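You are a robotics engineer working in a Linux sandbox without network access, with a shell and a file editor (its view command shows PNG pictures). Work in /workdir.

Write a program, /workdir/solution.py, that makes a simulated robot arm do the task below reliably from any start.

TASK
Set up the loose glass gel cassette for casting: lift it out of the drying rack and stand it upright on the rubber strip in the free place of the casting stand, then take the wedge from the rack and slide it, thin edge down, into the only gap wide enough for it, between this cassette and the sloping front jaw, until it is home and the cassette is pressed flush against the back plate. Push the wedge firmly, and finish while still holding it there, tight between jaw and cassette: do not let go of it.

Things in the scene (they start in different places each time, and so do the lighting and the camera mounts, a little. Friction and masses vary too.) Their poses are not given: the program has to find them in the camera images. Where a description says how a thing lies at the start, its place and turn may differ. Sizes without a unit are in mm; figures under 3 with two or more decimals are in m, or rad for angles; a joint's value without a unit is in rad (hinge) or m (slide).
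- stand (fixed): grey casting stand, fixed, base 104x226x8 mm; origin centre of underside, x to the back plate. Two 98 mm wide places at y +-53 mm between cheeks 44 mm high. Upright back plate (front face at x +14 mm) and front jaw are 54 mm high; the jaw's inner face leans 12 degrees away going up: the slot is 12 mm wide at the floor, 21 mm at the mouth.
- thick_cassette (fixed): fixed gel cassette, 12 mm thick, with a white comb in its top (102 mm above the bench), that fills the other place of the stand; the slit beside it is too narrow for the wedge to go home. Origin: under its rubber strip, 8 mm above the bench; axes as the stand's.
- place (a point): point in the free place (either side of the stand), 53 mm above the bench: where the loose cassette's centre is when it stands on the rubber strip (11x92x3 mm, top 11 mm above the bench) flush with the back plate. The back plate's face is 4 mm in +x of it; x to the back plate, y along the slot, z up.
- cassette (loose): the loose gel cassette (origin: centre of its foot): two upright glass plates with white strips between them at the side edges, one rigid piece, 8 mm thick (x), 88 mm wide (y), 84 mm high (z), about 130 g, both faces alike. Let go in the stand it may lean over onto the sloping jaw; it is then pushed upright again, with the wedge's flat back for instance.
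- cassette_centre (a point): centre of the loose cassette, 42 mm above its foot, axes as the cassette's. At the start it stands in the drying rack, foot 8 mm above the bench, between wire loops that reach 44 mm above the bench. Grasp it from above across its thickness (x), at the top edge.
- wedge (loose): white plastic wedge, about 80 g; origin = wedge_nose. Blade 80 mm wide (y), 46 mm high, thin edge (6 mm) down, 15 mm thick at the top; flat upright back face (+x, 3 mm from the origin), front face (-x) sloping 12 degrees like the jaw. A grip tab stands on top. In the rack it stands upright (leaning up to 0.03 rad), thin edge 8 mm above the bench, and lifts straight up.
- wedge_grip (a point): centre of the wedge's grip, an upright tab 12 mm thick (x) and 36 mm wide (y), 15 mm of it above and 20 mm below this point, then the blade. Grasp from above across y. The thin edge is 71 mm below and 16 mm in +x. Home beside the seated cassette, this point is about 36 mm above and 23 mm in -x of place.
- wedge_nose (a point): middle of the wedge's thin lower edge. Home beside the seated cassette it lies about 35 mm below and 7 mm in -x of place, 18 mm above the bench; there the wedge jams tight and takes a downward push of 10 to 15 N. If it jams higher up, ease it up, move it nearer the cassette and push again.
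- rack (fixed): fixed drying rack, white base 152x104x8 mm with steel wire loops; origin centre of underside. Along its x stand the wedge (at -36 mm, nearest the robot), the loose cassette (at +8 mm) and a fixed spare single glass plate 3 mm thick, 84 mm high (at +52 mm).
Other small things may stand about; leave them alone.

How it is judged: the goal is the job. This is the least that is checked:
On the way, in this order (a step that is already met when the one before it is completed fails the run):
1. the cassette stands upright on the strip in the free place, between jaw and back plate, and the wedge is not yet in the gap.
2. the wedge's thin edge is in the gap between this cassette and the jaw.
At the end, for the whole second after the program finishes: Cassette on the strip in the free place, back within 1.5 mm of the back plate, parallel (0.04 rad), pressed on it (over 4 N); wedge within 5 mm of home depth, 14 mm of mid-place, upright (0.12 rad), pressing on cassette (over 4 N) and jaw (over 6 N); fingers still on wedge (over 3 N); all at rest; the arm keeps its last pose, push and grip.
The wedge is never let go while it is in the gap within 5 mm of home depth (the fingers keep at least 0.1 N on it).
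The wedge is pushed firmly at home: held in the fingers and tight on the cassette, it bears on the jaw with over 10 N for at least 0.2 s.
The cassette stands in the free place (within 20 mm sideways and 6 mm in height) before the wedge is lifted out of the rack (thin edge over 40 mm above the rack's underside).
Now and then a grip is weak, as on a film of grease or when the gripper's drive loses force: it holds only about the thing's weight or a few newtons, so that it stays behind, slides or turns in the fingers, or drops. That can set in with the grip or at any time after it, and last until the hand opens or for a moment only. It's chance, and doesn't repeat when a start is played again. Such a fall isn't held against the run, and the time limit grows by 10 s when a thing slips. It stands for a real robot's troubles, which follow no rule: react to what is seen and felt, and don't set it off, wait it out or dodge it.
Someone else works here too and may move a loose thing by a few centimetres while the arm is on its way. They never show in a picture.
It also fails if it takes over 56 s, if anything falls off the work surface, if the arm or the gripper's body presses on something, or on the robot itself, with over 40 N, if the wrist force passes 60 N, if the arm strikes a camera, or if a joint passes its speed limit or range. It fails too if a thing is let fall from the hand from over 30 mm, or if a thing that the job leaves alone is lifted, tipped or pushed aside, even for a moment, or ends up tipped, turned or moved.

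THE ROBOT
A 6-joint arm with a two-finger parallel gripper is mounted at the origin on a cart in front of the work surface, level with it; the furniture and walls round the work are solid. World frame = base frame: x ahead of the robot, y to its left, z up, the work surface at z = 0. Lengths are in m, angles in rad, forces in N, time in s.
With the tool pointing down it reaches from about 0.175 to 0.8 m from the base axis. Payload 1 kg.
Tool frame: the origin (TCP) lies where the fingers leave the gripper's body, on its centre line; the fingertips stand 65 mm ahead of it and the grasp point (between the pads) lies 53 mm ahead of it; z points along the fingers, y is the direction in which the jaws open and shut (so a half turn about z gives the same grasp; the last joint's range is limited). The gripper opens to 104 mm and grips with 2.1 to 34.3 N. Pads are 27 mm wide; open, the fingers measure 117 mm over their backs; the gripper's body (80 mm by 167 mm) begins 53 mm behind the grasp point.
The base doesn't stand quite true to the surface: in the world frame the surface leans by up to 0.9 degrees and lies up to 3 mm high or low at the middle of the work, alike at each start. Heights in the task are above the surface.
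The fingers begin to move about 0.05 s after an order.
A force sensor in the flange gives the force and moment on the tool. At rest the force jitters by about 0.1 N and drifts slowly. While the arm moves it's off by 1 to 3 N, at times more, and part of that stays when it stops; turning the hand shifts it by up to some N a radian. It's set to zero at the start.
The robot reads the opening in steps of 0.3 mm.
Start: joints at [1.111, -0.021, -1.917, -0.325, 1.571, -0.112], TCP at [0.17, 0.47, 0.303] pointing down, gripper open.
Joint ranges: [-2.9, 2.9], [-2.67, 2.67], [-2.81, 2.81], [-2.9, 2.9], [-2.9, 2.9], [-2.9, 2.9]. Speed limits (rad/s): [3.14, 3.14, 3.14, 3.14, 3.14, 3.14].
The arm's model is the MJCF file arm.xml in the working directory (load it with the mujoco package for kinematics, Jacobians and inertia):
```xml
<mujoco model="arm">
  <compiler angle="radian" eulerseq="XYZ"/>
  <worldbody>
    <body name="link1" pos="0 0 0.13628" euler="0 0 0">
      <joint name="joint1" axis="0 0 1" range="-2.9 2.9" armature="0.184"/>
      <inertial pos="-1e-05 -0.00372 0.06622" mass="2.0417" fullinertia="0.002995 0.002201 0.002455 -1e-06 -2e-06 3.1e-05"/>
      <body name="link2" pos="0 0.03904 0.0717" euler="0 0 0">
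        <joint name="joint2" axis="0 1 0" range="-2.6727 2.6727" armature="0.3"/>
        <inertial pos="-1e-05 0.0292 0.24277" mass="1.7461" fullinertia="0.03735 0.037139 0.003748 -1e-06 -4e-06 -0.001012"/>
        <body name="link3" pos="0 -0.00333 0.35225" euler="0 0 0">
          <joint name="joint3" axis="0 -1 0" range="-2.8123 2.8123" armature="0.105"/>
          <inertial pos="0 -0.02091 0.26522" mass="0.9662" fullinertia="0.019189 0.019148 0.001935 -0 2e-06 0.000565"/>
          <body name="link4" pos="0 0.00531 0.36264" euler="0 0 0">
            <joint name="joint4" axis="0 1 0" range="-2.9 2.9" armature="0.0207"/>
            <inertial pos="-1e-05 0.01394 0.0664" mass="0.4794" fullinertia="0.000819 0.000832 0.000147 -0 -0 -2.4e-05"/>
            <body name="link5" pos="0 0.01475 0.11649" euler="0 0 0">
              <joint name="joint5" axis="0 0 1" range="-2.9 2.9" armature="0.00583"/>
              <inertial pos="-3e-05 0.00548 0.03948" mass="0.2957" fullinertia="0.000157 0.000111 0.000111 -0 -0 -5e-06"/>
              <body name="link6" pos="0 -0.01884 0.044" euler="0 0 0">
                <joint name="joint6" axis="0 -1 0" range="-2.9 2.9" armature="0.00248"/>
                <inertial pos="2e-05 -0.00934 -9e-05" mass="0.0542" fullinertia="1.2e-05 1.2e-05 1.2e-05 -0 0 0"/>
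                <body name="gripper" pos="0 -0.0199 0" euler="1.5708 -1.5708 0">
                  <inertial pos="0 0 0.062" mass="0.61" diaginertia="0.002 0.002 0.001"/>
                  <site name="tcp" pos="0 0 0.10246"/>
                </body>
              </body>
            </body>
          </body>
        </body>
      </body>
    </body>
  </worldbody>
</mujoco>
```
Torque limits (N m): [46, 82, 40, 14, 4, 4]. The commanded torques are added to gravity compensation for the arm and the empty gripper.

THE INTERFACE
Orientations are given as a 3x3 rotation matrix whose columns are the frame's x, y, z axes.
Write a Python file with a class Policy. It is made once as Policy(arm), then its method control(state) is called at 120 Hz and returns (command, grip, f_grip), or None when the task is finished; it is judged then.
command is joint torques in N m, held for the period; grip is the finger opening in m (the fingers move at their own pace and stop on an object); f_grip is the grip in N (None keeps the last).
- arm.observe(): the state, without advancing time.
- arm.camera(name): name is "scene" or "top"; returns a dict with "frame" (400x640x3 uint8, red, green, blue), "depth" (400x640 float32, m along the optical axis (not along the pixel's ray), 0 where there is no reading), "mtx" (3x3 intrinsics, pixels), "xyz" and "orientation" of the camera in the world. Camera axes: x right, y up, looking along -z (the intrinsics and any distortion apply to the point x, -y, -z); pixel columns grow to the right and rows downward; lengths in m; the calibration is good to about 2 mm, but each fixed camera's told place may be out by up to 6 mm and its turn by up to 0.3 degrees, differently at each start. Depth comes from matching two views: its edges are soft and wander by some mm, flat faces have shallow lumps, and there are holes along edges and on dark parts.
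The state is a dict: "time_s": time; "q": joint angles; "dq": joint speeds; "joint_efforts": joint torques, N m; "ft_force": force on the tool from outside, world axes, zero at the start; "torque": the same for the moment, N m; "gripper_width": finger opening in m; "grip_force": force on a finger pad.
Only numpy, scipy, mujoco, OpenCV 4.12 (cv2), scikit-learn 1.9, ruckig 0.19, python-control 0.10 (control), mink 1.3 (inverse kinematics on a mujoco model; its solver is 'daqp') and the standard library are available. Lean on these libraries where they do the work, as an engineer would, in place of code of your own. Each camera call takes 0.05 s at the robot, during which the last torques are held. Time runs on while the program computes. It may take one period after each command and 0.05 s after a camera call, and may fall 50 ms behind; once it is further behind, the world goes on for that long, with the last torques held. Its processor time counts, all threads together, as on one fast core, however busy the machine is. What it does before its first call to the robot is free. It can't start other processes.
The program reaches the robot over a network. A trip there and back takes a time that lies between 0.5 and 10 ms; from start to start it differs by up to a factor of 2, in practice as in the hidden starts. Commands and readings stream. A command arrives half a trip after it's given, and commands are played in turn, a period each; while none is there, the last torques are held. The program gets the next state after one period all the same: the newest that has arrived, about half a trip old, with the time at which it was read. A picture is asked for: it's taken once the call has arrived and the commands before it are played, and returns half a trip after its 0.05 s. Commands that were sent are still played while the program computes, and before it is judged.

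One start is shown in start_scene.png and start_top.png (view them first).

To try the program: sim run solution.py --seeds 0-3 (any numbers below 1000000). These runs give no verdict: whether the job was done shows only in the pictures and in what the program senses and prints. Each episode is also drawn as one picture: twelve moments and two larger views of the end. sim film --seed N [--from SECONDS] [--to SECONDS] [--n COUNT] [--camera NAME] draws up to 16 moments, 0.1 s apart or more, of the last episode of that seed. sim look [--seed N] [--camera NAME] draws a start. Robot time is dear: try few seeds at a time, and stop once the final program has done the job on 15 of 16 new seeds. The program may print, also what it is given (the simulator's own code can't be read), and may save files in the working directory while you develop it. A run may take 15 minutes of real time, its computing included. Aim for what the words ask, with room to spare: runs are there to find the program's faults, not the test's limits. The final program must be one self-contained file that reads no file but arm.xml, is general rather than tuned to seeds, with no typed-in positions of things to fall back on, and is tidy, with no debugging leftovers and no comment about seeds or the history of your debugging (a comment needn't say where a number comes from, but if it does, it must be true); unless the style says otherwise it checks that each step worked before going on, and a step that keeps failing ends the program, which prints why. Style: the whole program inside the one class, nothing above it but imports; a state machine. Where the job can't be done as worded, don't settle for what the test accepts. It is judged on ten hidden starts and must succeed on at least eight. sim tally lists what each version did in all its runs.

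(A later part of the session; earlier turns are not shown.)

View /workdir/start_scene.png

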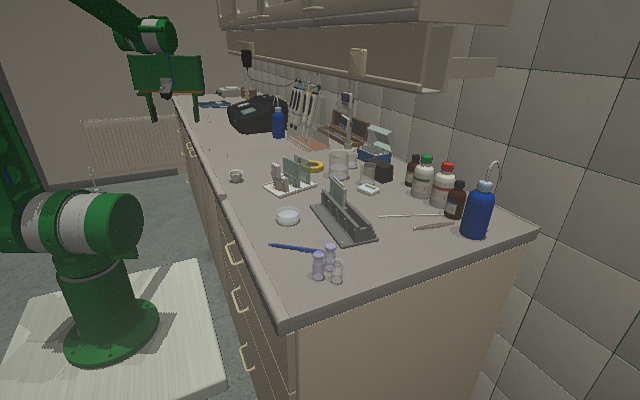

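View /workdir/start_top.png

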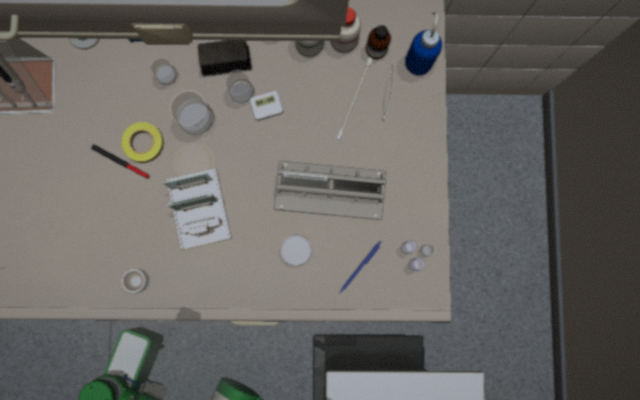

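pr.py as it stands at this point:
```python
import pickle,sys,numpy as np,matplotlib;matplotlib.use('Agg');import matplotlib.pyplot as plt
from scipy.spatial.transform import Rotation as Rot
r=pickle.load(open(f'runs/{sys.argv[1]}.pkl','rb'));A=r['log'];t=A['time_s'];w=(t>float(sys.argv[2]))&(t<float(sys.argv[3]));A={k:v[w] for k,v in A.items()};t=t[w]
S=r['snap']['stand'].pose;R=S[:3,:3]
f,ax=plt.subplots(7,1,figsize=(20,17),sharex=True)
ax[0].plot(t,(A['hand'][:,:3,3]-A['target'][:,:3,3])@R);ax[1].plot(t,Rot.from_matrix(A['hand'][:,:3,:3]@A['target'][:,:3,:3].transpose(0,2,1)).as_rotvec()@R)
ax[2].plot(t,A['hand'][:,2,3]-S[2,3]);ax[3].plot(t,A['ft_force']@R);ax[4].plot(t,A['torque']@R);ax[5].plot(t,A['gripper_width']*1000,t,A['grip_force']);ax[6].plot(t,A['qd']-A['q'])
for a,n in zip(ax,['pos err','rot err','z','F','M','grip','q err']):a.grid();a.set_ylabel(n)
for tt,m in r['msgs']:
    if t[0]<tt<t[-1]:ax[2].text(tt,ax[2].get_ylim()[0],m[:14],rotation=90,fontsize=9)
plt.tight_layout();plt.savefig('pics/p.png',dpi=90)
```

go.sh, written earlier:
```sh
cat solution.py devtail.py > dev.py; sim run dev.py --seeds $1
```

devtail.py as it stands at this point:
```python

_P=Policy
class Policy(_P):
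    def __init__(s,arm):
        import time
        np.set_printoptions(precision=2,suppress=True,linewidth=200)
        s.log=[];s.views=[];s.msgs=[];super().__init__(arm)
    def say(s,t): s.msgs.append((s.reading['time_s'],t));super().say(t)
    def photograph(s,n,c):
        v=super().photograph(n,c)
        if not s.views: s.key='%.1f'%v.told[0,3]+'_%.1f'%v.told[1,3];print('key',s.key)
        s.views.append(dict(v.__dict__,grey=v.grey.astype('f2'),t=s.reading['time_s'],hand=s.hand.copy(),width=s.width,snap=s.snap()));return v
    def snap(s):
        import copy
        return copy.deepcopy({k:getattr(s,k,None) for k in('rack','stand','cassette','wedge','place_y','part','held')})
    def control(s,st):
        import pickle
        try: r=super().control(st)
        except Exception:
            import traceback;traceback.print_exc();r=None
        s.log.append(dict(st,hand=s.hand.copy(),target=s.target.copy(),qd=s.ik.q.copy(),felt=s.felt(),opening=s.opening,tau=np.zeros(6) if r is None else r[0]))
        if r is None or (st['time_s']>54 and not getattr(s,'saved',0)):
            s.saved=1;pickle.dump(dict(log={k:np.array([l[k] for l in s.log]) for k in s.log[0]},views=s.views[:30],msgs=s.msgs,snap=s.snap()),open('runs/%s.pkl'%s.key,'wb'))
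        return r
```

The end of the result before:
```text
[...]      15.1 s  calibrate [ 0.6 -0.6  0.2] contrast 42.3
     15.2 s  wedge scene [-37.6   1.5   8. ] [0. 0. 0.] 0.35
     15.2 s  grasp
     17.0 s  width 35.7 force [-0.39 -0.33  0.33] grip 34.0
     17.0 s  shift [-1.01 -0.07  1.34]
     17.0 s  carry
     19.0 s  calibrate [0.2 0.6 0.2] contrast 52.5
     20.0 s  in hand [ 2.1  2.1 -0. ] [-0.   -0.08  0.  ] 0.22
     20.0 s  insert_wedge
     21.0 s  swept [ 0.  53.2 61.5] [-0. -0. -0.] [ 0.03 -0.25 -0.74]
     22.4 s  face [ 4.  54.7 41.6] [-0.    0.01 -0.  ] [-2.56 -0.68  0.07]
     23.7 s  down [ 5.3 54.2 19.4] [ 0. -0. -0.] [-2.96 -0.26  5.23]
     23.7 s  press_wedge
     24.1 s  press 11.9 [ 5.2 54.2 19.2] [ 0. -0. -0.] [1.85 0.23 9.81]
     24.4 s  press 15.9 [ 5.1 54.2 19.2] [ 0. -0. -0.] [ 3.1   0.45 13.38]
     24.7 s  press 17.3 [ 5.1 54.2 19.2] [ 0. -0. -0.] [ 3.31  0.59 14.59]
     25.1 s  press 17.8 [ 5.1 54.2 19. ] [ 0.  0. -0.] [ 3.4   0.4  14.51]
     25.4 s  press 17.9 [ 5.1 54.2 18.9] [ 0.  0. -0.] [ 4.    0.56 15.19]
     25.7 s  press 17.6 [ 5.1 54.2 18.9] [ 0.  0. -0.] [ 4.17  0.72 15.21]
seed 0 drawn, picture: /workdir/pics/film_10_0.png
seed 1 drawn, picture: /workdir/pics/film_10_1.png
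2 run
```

```bash
cd /workdir; python pr.py 352.3_221.5 0 30
```

View /workdir/pics/p.png

View /workdir/pics/film_10_0.png

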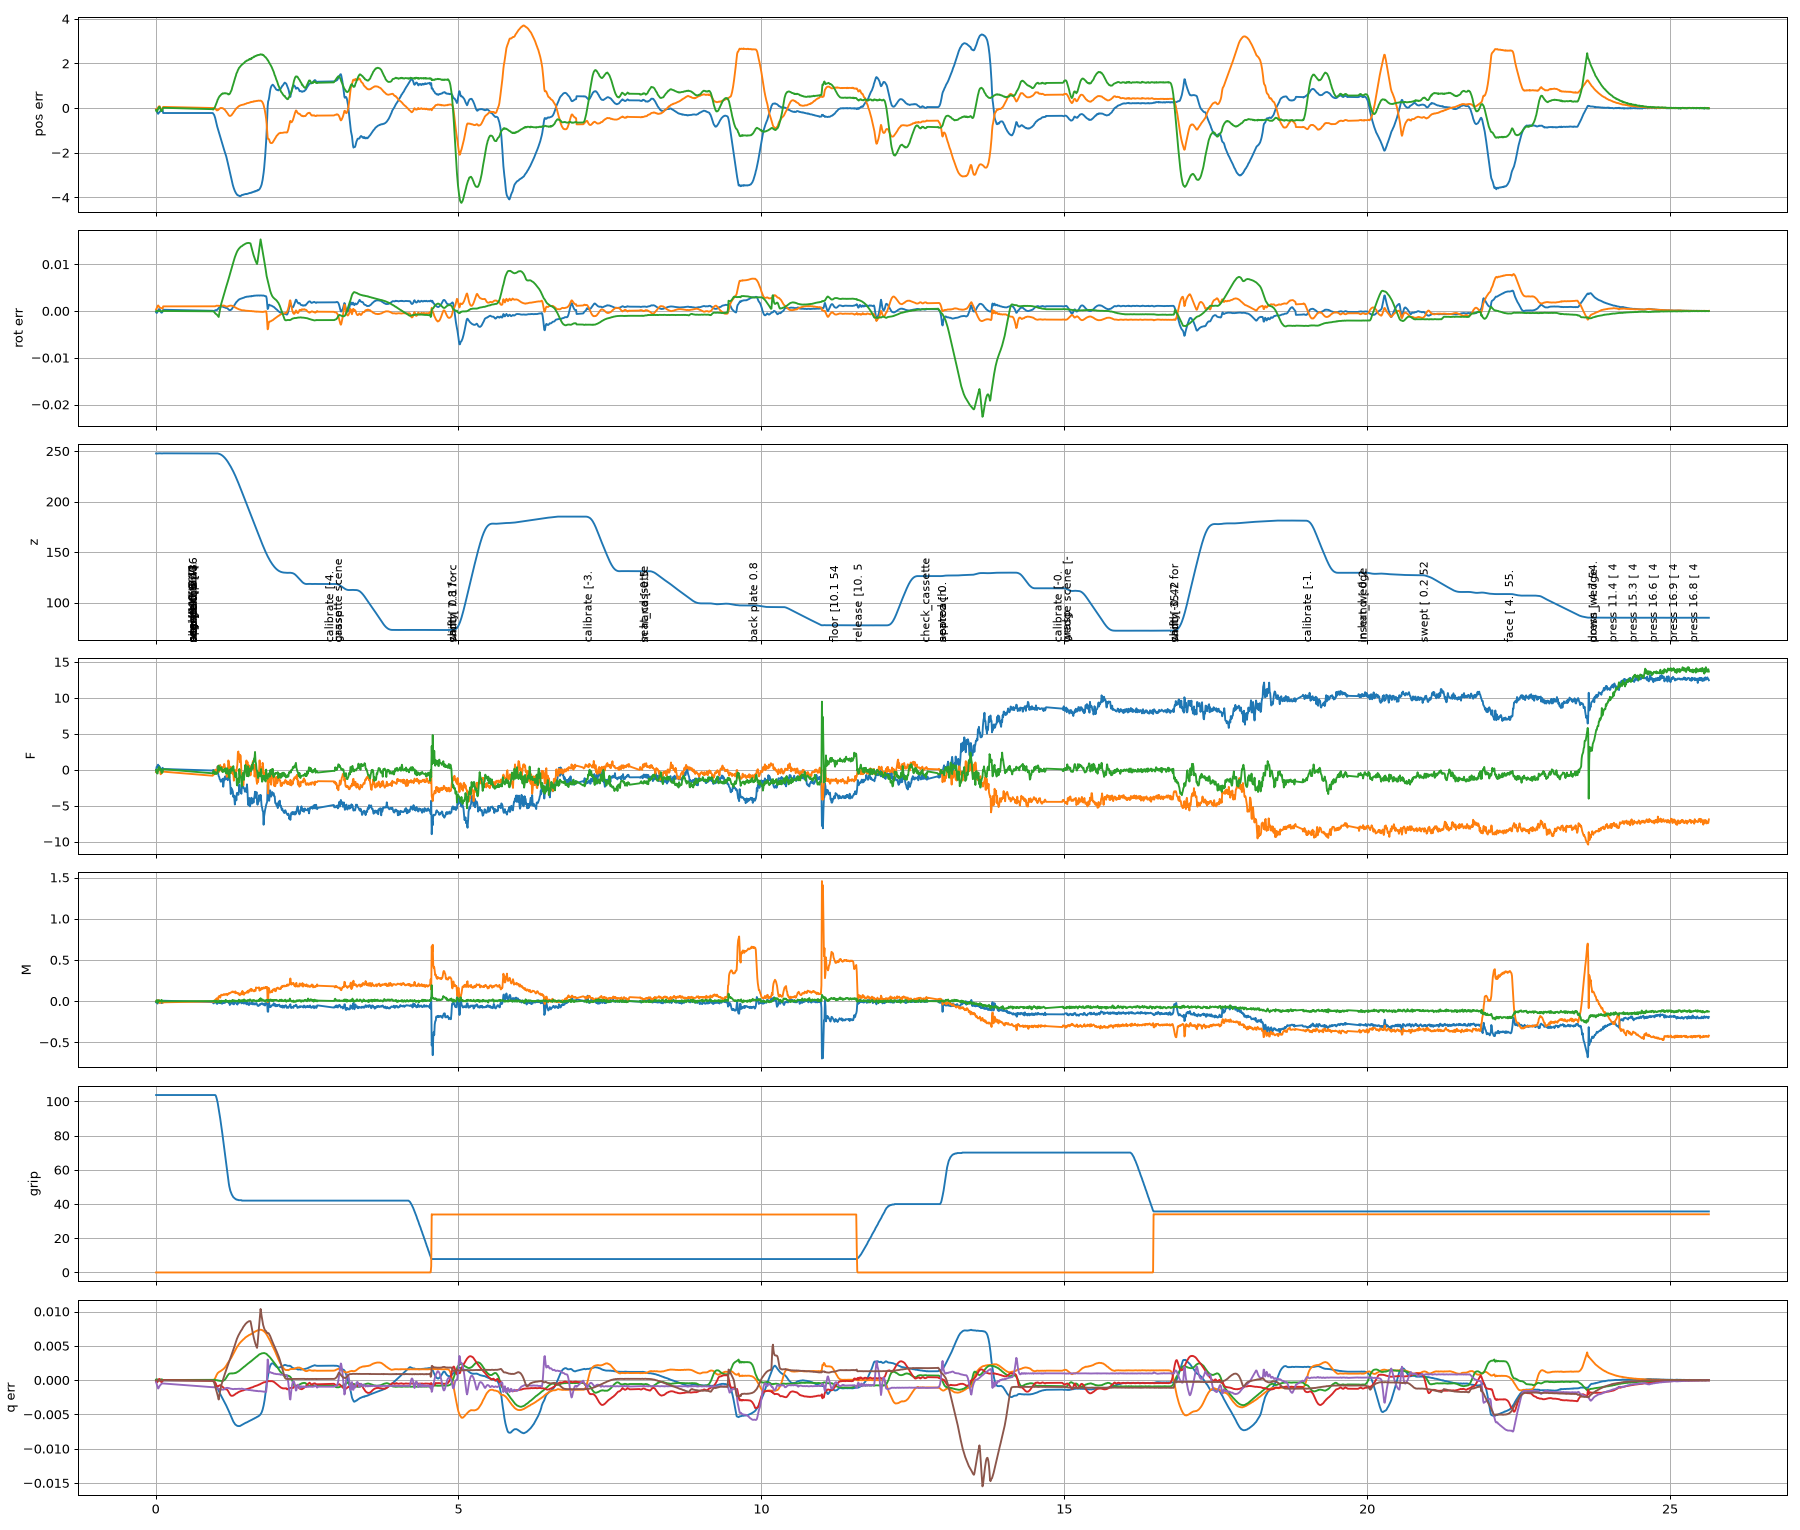

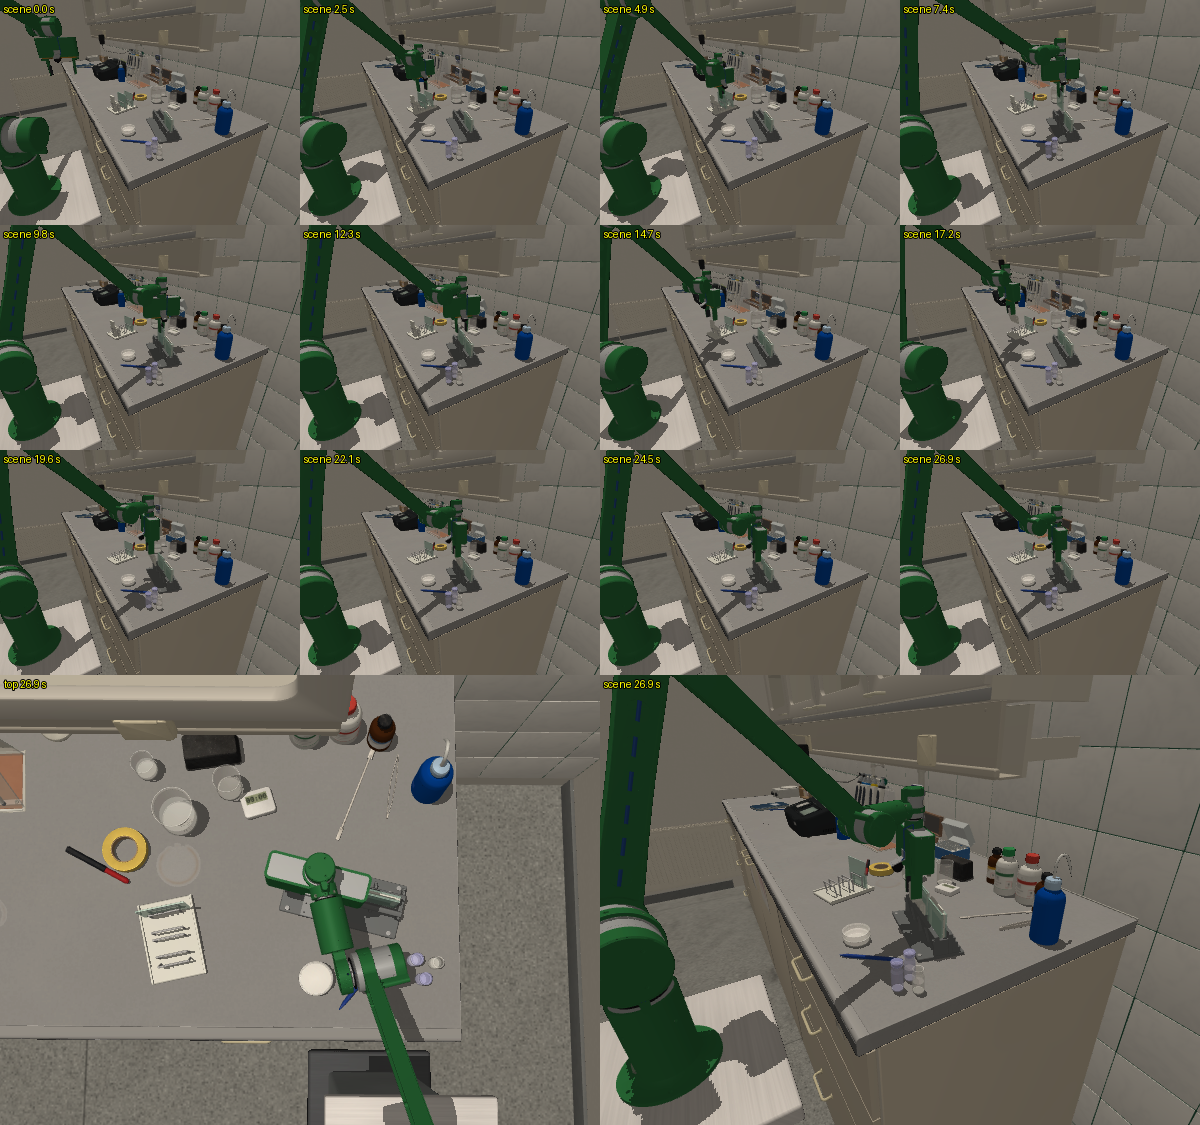

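```bash
cd /workdir; python - <<'E'
s=open('devtail.py').read()
s=s.replace("        s.log.append(dict(st,","""        g=st['grip_force']
        if s.held and (g<25)!=getattr(s,'wk',False): s.wk=g<25;s.say('** grip %.1f width %.1f'%(g,s.width))
        s.log.append(dict(st,""")
open('devtail.py','w').write(s)
E
sh go.sh 2-9 | grep -v -e scores -e ' site ' -e register -e 'press 1[0-6]' -e shift -e drawn -e 's  [a-z_]*$'
```

```text
seed 2: ran (27.63 s, 0.42 s of it while the program computed)
  peaks (forces smoothed over 0.04 s; joint_speed as a share of its limit): {'wrist_N': 16.6, 'joint_speed': 0.72}
  printed:
    key 338.5_203.5
      0.5 s  cassette top [ 8.  -5.5  8. ] [0. 0. 0.] 0.22
      0.5 s  wedge top [-36.    6.2   8. ] [0. 0. 0.] 0.19
      3.0 s  calibrate [-4.1 -0.  -1.8] contrast 50.0
      3.1 s  cassette scene [ 8.4 -5.3  8. ] [0. 0. 0.] 0.22
      5.0 s  width 7.8 force [-1.18 -0.53  1.53] grip 33.9
      7.4 s  calibrate [-4.3 -0.1 -0.5] contrast 26.8
      8.3 s  in hand [ 1.7 -0.1 -0.8] [-0.01 -0.    0.  ] 0.16
     10.0 s  back plate -0.1 [  9.9 -53.9  30.8] [-0.    0.01  0.  ] [-3.07  0.17 -0.91]
     11.3 s  floor [ 10.  -53.2  11.1] [-0.  0.  0.] [-3.88  0.79  4.09]
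     11.7 s  release [ 10.  -53.2  11. ] [-0.  0.  0.] [-3.48  0.38  5.2 ]
     13.1 s  seated [ 0.  0. -1.] [0.   0.02 0.  ] 0.13
     15.4 s  calibrate [ 0.2 -0.5  0.1] contrast 52.9
     15.6 s  wedge scene [-37.    7.3   8. ] [0. 0. 0.] 0.33
     17.3 s  width 35.7 force [ 0.16 -0.27 -0.71] grip 34.0
     19.8 s  calibrate [ 1.1  0.3 -0.3] contrast 45.3
     20.8 s  in hand [ 1.4  0.1 -0.7] [ 0. -0.  0.] 0.40
     21.8 s  swept [  0.1 -53.5  61.6] [-0. -0.  0.] [-0.27  0.06  0.21]
     23.0 s  face [  2.8 -54.1  43.1] [-0.    0.01  0.  ] [-2.6   0.36  0.53]
     24.3 s  down [  3.6 -54.4  19.4] [-0.01 -0.    0.01] [-2.84  0.31  5.55]
     25.3 s  press 17.4 [  3.4 -54.4  19.3] [-0.01  0.    0.01] [ 3.56 -1.29 14.43]
     25.7 s  press 17.8 [  3.3 -54.4  19.2] [-0.01  0.    0.01] [ 3.14 -1.15 14.95]
     26.0 s  press 17.8 [  3.3 -54.4  19.2] [-0.01  0.    0.01] [ 3.46 -1.35 14.97]
     26.3 s  press 17.8 [  3.3 -54.4  19.2] [-0.01  0.    0.01] [ 3.44 -1.26 15.12]
seed 3: ran (27.17 s, 0.41 s of it while the program computed)
  peaks (forces smoothed over 0.04 s; joint_speed as a share of its limit): {'wrist_N': 14.85, 'joint_speed': 0.66}
  printed:
    key 353.7_203.0
      0.5 s  cassette top [ 8.  -2.4  8. ] [0. 0. 0.] 0.23
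      0.5 s  wedge top [-36.   -1.5   8. ] [0. 0. 0.] 0.16
      3.0 s  calibrate [0.4 5.2 1. ] contrast 54.7
      3.2 s  cassette scene [ 8.9 -2.8  8. ] [0. 0. 0.] 0.21
      5.0 s  width 7.8 force [-0.48  0.69  0.64] grip 33.9
      7.2 s  calibrate [0.7 2.5 0.5] contrast 31.4
      8.2 s  in hand [ 0.4 -3.1  0.8] [ 0. -0. -0.] 0.13
      9.8 s  back plate 0.3 [10.3 54.1 30.6] [ 0.    0.01 -0.  ] [-2.88 -0.33  0.63]
     11.1 s  floor [10.  53.4 10.4] [ 0.  0. -0.] [-3.94 -0.55  2.93]
     11.5 s  release [10.  53.3 11. ] [ 0.  0. -0.] [-3.15 -0.44  3.61]
     12.9 s  seated [ 0.  -3.8 -0.5] [0.   0.01 0.  ] 0.17
     15.2 s  calibrate [ 0.5 -0.7  0.9] contrast 59.5
     15.3 s  wedge scene [-36.3  -2.1   8. ] [0. 0. 0.] 0.31
     17.1 s  width 35.7 force [-0.42  0.    0.31] grip 34.0
     19.3 s  calibrate [-0.4  2.   1. ] contrast 68.9
     20.2 s  in hand [-0.2  1.8 -0.7] [-0.   -0.02 -0.  ] 0.38
     21.2 s  swept [-0.1 53.6 61.4] [ 0. -0. -0.] [-0.41 -0.16 -0.47]
     22.6 s  face [ 4.2 54.1 42.4] [ 0.    0.01 -0.  ] [-2.9  -0.32 -0.15]
     23.9 s  down [ 5.1 53.9 20.1] [ 0. -0. -0.] [-2.66  0.01  5.43]
     25.2 s  press 17.1 [ 4.9 53.9 19.9] [ 0. -0. -0.] [ 2.99  0.45 14.88]
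     25.5 s  press 17.2 [ 4.9 53.9 19.9] [ 0.  0. -0.] [ 3.04  0.28 15.04]
     25.9 s  press 17.2 [ 4.9 53.9 19.9] [ 0.  0. -0.] [ 3.15  0.34 14.87]
seed 4: ran (27.49 s, 0.4 s of it while the program computed)
  peaks (forces smoothed over 0.04 s; joint_speed as a share of its limit): {'wrist_N': 15.86, 'joint_speed': 0.72}
  printed:
    key 354.2_208.9
      0.5 s  cassette top [ 8.  -6.1  8. ] [0. 0. 0.] 0.19
      0.5 s  wedge top [-36.    3.9   8. ] [0. 0. 0.] 0.20
      3.0 s  calibrate [ 3.3 -1.8  4.3] contrast 48.7
      3.1 s  cassette scene [ 8.5 -3.9  8. ] [0. 0. 0.] 0.20
      5.0 s  width 7.8 force [-0.48 -0.46  0.15] grip 34.0
      7.4 s  calibrate [ 4.6 -3.6  4.6] contrast 27.2
      8.3 s  in hand [ 0.5 -0.1  0.3] [ 0.01 -0.    0.  ] 0.18
     10.0 s  back plate 1.1 [ 11.1 -53.8  31.1] [-0.  0.  0.] [-2.65 -1.11  0.03]
     11.2 s  floor [ 10.  -53.4  10.8] [-0.  0.  0.] [-4.48  0.25  3.95]
     11.6 s  release [ 10.  -53.4  11. ] [-0.  0.  0.] [-3.54  0.37  4.66]
     13.0 s  seated [ 0.  -1.8  0.8] [0.   0.01 0.  ] 0.15
     15.2 s  calibrate [ 0.5 -0.7 -0.1] contrast 52.4
     15.4 s  wedge scene [-35.9   4.3   8. ] [0. 0. 0.] 0.25
     17.2 s  width 35.7 force [-0.41  0.17  0.1 ] grip 34.0
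     19.7 s  calibrate [-0.5  1.1 -1.1] contrast 58.5
     20.6 s  in hand [ 0.4 -1.3 -0. ] [-0.   -0.04  0.  ] 0.44
     21.6 s  swept [ -0.  -53.2  61.3] [ 0. -0.  0.] [-0.57  0.3  -0.24]
     22.9 s  face [  3.7 -53.8  42.3] [-0.    0.01 -0.  ] [-2.74 -0.04 -0.48]
     24.2 s  down [  4.5 -53.6  20.2] [-0.   -0.   -0.01] [-2.37  0.49  5.56]
     25.2 s  press 17.0 [  4.3 -53.6  20.1] [-0.    0.   -0.01] [ 3.71 -0.25 14.56]
     25.5 s  press 17.4 [  4.2 -53.5  20. ] [-0.    0.   -0.01] [ 3.27 -0.23 14.81]
     25.9 s  press 17.5 [  4.2 -53.5  20. ] [-0.    0.   -0.01] [ 3.35 -0.01 14.88]
     26.2 s  press 17.5 [  4.1 -53.5  20. ] [-0.    0.   -0.01] [ 3.36  0.08 15.02]
seed 5: ran (26.5 s, 0.38 s of it while the program computed)
  peaks (forces smoothed over 0.04 s; joint_speed as a share of its limit): {'wrist_N': 15.38, 'joint_speed': 0.69}
  printed:
    key 328.8_209.4
      0.5 s  cassette top [ 8.  -0.7  8. ] [0. 0. 0.] 0.23
      0.5 s  wedge top [-36.   -0.7   8. ] [0. 0. 0.] 0.32
      2.8 s  calibrate [-0.   0.3  3.4] contrast 40.9
      3.0 s  cassette scene [ 8.4 -0.7  8. ] [0. 0. 0.] 0.20
      4.7 s  width 7.8 force [-1.05 -1.06  2.02] grip 33.9
      6.9 s  calibrate [ 1.  -0.2  2.9] contrast 44.0
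      7.7 s  in hand [ 0.2  0.6 -0.2] [ 0.04  0.   -0.  ] 0.25
      9.5 s  back plate 0.0 [10.  55.8 30.5] [0.   0.01 0.  ] [-2.8  -0.5   0.31]
     10.8 s  floor [10.1 53.9 11.5] [ 0. -0.  0.] [-1.9  -1.75  3.62]
     11.2 s  release [10.  53.9 11. ] [ 0. -0.  0.] [-2.07 -1.91  4.21]
     12.6 s  seated [ 0.  -1.7 -0.2] [ 0.   -0.01  0.  ] 0.22
     14.6 s  calibrate [ 0.3 -0.1 -0.5] contrast 50.0
     14.7 s  wedge scene [-36.4   2.4   8. ] [0. 0. 0.] 0.26
     16.5 s  width 35.7 force [ 0.58 -0.51 -0.22] grip 34.0
     18.6 s  calibrate [ 0.1 -0.3 -0.9] contrast 53.3
     19.5 s  in hand [-0.4  0.2 -0.8] [ 0. -0.  0.] 0.41
     20.5 s  swept [ 0.3 52.6 61.4] [-0. -0. -0.] [-0.27 -0.17 -0.58]
     21.9 s  face [ 3.4 55.8 42.5] [ 0.    0.01 -0.  ] [-3.   -0.3  -0.11]
     23.2 s  down [ 3.9 54.6 21.3] [ 0. -0. -0.] [-3.14 -1.55  5.12]
seed 6: ran (27.67 s, 0.41 s of it while the program computed)
  peaks (forces smoothed over 0.04 s; joint_speed as a share of its limit): {'wrist_N': 15.8, 'joint_speed': 0.68}
  printed:
    key 336.6_190.6
      0.5 s  cassette top [ 8.  -0.4  8. ] [0. 0. 0.] 0.29
      0.5 s  wedge top [-36.   1.   8.] [0. 0. 0.] 0.16
      3.0 s  calibrate [ 0.2  2.6 -1.6] contrast 39.9
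      3.2 s  cassette scene [8.3 1.3 8. ] [0. 0. 0.] 0.19
      5.0 s  width 7.8 force [-0.57  0.19 -0.07] grip 33.8
      7.4 s  calibrate [-0.1  1.6 -1.6] contrast 21.9
      8.3 s  in hand [0.7 0.3 1.2] [ 0. -0. -0.] 0.16
     10.0 s  back plate -0.2 [  9.8 -53.9  30.7] [-0.    0.01 -0.  ] [-3.06  0.22 -0.64]
     11.2 s  floor [  9.9 -53.4  10.7] [-0.  0. -0.] [-4.36  0.38  3.36]
     11.6 s  release [  9.9 -53.4  11. ] [-0.  0. -0.] [-3.14 -0.13  4.16]
     13.0 s  seated [ 0.   0.  -0.7] [0.   0.01 0.  ] 0.14
     15.4 s  calibrate [ 0.   0.2 -0.4] contrast 41.3
     15.5 s  wedge scene [-37.4   3.2   8. ] [0. 0. 0.] 0.30
     17.3 s  width 35.7 force [ 0.05 -0.25  0.05] grip 34.0
     19.8 s  calibrate [0.5 0.9 0.1] contrast 45.4
     20.7 s  in hand [1.3 0.5 0.4] [ 0.   -0.04 -0.  ] 0.43
     21.7 s  swept [  0.1 -53.2  61.4] [ 0. -0.  0.] [ 0.2   0.39 -0.34]
     23.0 s  face [  3.6 -53.9  42.2] [-0.    0.01  0.  ] [-2.99  0.59 -0.02]
     24.4 s  down [  4.5 -53.8  18.3] [-0. -0.  0.] [-2.16  0.44  5.59]
     25.4 s  press 17.0 [  4.3 -53.8  18.1] [-0.  0.  0.] [ 4.01 -0.87 14.52]
     25.7 s  press 17.4 [  4.3 -53.8  18. ] [-0.  0.  0.] [ 3.79 -0.52 14.81]
     26.0 s  press 17.8 [  4.2 -53.7  17.9] [-0.  0.  0.] [ 3.56 -0.71 14.91]
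     26.4 s  press 17.7 [  4.2 -53.7  17.9] [-0.  0.  0.] [ 3.9  -0.83 15.12]
seed 7: ran (26.27 s, 0.39 s of it while the program computed)
  peaks (forces smoothed over 0.04 s; joint_speed as a share of its limit): {'wrist_N': 14.93, 'joint_speed': 0.69}
  printed:
    key 353.3_219.6
      0.5 s  cassette top [8.  0.8 8. ] [0. 0. 0.] 0.26
      0.5 s  wedge top [-36.   -1.5   8. ] [0. 0. 0.] 0.35
      3.0 s  calibrate [-0.4  0.9 -0.3] contrast 28.9
      3.2 s  cassette scene [8.6 0.5 8. ] [0. 0. 0.] 0.14
      4.9 s  width 7.8 force [-6.67 -1.69  7.34] grip 33.8
      7.0 s  calibrate [-0.4 -1.  -1.2] contrast 37.7
      7.9 s  in hand [ 1.5  0.7 -0.3] [0.01 0.   0.  ] 0.20
      9.6 s  back plate -0.9 [ 9.1 55.9 31.3] [0. 0. 0.] [-2.76  0.19 -0.07]
     10.8 s  floor [10.  54.8 12.2] [ 0. -0. -0.] [-3.79 -0.76  3.29]
     11.3 s  release [10.  54.8 11. ] [ 0. -0. -0.] [-3.09 -0.41  3.62]
     12.7 s  seated [ 0.   1.8 -0.2] [0. 0. 0.] 0.17
     14.5 s  calibrate [-0.  -0.1  0.8] contrast 51.9
     14.7 s  wedge scene [-35.1  -0.1   8. ] [0. 0. 0.] 0.27
     16.4 s  width 35.7 force [0.11 0.68 0.09] grip 34.0
     18.4 s  calibrate [0.1 1.  1.1] contrast 56.3
     19.4 s  in hand [0.2 3.7 0.4] [ 0.   -0.02  0.  ] 0.31
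     20.4 s  swept [-0.  53.  61.4] [-0. -0. -0.] [-0.22  0.67  0.12]
     21.6 s  face [ 3.4 55.7 43.1] [0. 0. 0.] [-1.67  0.41 -0.03]
     23.0 s  down [ 4.3 54.4 19.9] [ 0. -0. -0.] [-2.77 -1.53  5.59]
     24.3 s  press 17.0 [ 4.  54.4 19.7] [ 0. -0. -0.] [ 2.76  0.57 14.91]
     24.6 s  press 17.1 [ 4.  54.4 19.7] [ 0. -0. -0.] [ 2.94  0.68 14.98]
     25.0 s  press 17.2 [ 4.  54.4 19.7] [ 0. -0. -0.] [ 2.86  0.68 15.09]
seed 8: ran (30.61 s, 0.36 s of it while the program computed)
  peaks (forces smoothed over 0.04 s; joint_speed as a share of its limit): {'wrist_N': 16.08, 'joint_speed': 0.68}
  printed:
    key 327.6_215.7
      0.5 s  cassette top [ 8.  -4.1  8. ] [0. 0. 0.] 0.19
      0.5 s  wedge top [-36.   -0.9   8. ] [0. 0. 0.] 0.17
      2.9 s  calibrate [1.5 2.7 0.1] contrast 48.6
      3.0 s  cassette scene [ 8.  -2.7  8. ] [0. 0. 0.] 0.17
      4.8 s  width 8.1 force [-0.95  0.07  0.28] grip 4.2
      5.6 s  missed the cassette
      6.7 s  calibrate [-0.2 -0.   0.1] contrast 49.1
      6.8 s  cassette scene [ 9.1 -2.3  8. ] [0. 0. 0.] 0.19
      8.6 s  width 7.8 force [-1.26 -0.98  1.68] grip 34.0
     10.7 s  calibrate [ 1.9  2.1 -0.9] contrast 38.5
     11.6 s  in hand [ 0.7  3.2 -0.9] [-0.01  0.    0.  ] 0.21
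     13.4 s  back plate -0.4 [ 9.6 55.5 30.4] [0.   0.01 0.  ] [-2.97 -0.1  -0.39]
     14.7 s  floor [10.1 53.9 11.8] [ 0. -0.  0.] [-2.04 -1.95  3.13]
     15.1 s  release [10.1 53.9 11. ] [ 0. -0.  0.] [-1.81 -1.96  3.67]
     16.5 s  seated [ 0.   4.5 -0.5] [0.   0.01 0.  ] 0.19
     18.5 s  calibrate [ 0.7 -0.2 -1.1] contrast 53.2
     18.7 s  wedge scene [-35.8   0.5   8. ] [0. 0. 0.] 0.25
     20.5 s  width 35.7 force [-0.13 -0.25 -0.03] grip 34.0
     22.6 s  calibrate [ 0.3  0.2 -0.2] contrast 53.8
     23.5 s  in hand [-0.6  1.2  0.7] [0. 0. 0.] 0.40
     24.5 s  swept [ 0.1 52.7 61.5] [-0. -0. -0.] [-0.24 -0.23 -0.08]
     25.9 s  face [ 4.1 55.7 42.3] [ 0.    0.01 -0.  ] [-3.22 -0.29 -0.11]
     27.3 s  down [ 4.7 54.4 18.3] [ 0. -0. -0.] [-2.94 -0.5   5.35]
seed 9: ran (27.47 s, 0.43 s of it while the program computed)
  peaks (forces smoothed over 0.04 s; joint_speed as a share of its limit): {'wrist_N': 15.27, 'joint_speed': 0.73}
  printed:
    key 326.4_204.5
      0.5 s  cassette top [ 8.  -1.2  8. ] [0. 0. 0.] 0.22
      0.5 s  wedge top [-36.   -4.4   8. ] [0. 0. 0.] 0.17
      3.1 s  calibrate [-6.7 -2.1 -2.3] contrast 53.6
      3.2 s  cassette scene [ 8.2 -0.3  8. ] [0. 0. 0.] 0.21
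      5.1 s  width 7.8 force [-0.56  0.61  1.03] grip 33.9
      7.5 s  calibrate [-5.9 -3.6 -2.4] contrast 39.2
      8.4 s  in hand [ 1.7  2.3 -0.7] [-0.01  0.   -0.  ] 0.26
     10.1 s  back plate -0.5 [  9.5 -50.9  30.1] [0.   0.01 0.  ] [-3.33  0.18  0.32]
     11.4 s  floor [ 10.  -53.   11.9] [-0.  0.  0.] [-3.   -1.39  4.09]
     11.7 s  release [ 10.  -53.   10.9] [-0.  0.  0.] [-2.59 -1.21  4.86]
     13.1 s  seated [ 0.   3.2 -0.2] [0.   0.01 0.  ] 0.19
     15.3 s  calibrate [-0.1 -0.5 -0.1] contrast 54.9
     15.4 s  wedge scene [-37.1  -2.8   8. ] [0. 0. 0.] 0.30
     17.2 s  width 35.7 force [-0.5  -0.41  0.02] grip 34.0
     19.6 s  calibrate [0.7 0.7 0.3] contrast 61.6
     20.5 s  in hand [-0.   1.7  1.8] [-0. -0.  0.] 0.54
     21.5 s  swept [  0.  -52.9  61.4] [-0. -0. -0.] [-0.22  0.33 -0.24]
     22.8 s  face [  3.1 -51.3  42.1] [-0.    0.01  0.  ] [-2.74 -0.67  0.37]
     24.2 s  down [  3.8 -51.7  18.7] [ 0. -0.  0.] [-3.04 -0.56  5.45]
     25.2 s  press 17.0 [  3.6 -51.7  18.5] [0. 0. 0.] [ 3.61  1.13 14.51]
     25.5 s  press 17.3 [  3.5 -51.7  18.5] [0. 0. 0.] [ 3.45  0.98 14.83]
     25.8 s  press 17.4 [  3.4 -51.7  18.4] [0. 0. 0.] [ 3.2   0.99 14.87]
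     26.2 s  press 17.5 [  3.4 -51.8  18.4] [0. 0. 0.] [ 3.1   0.82 14.92]
8 run
```

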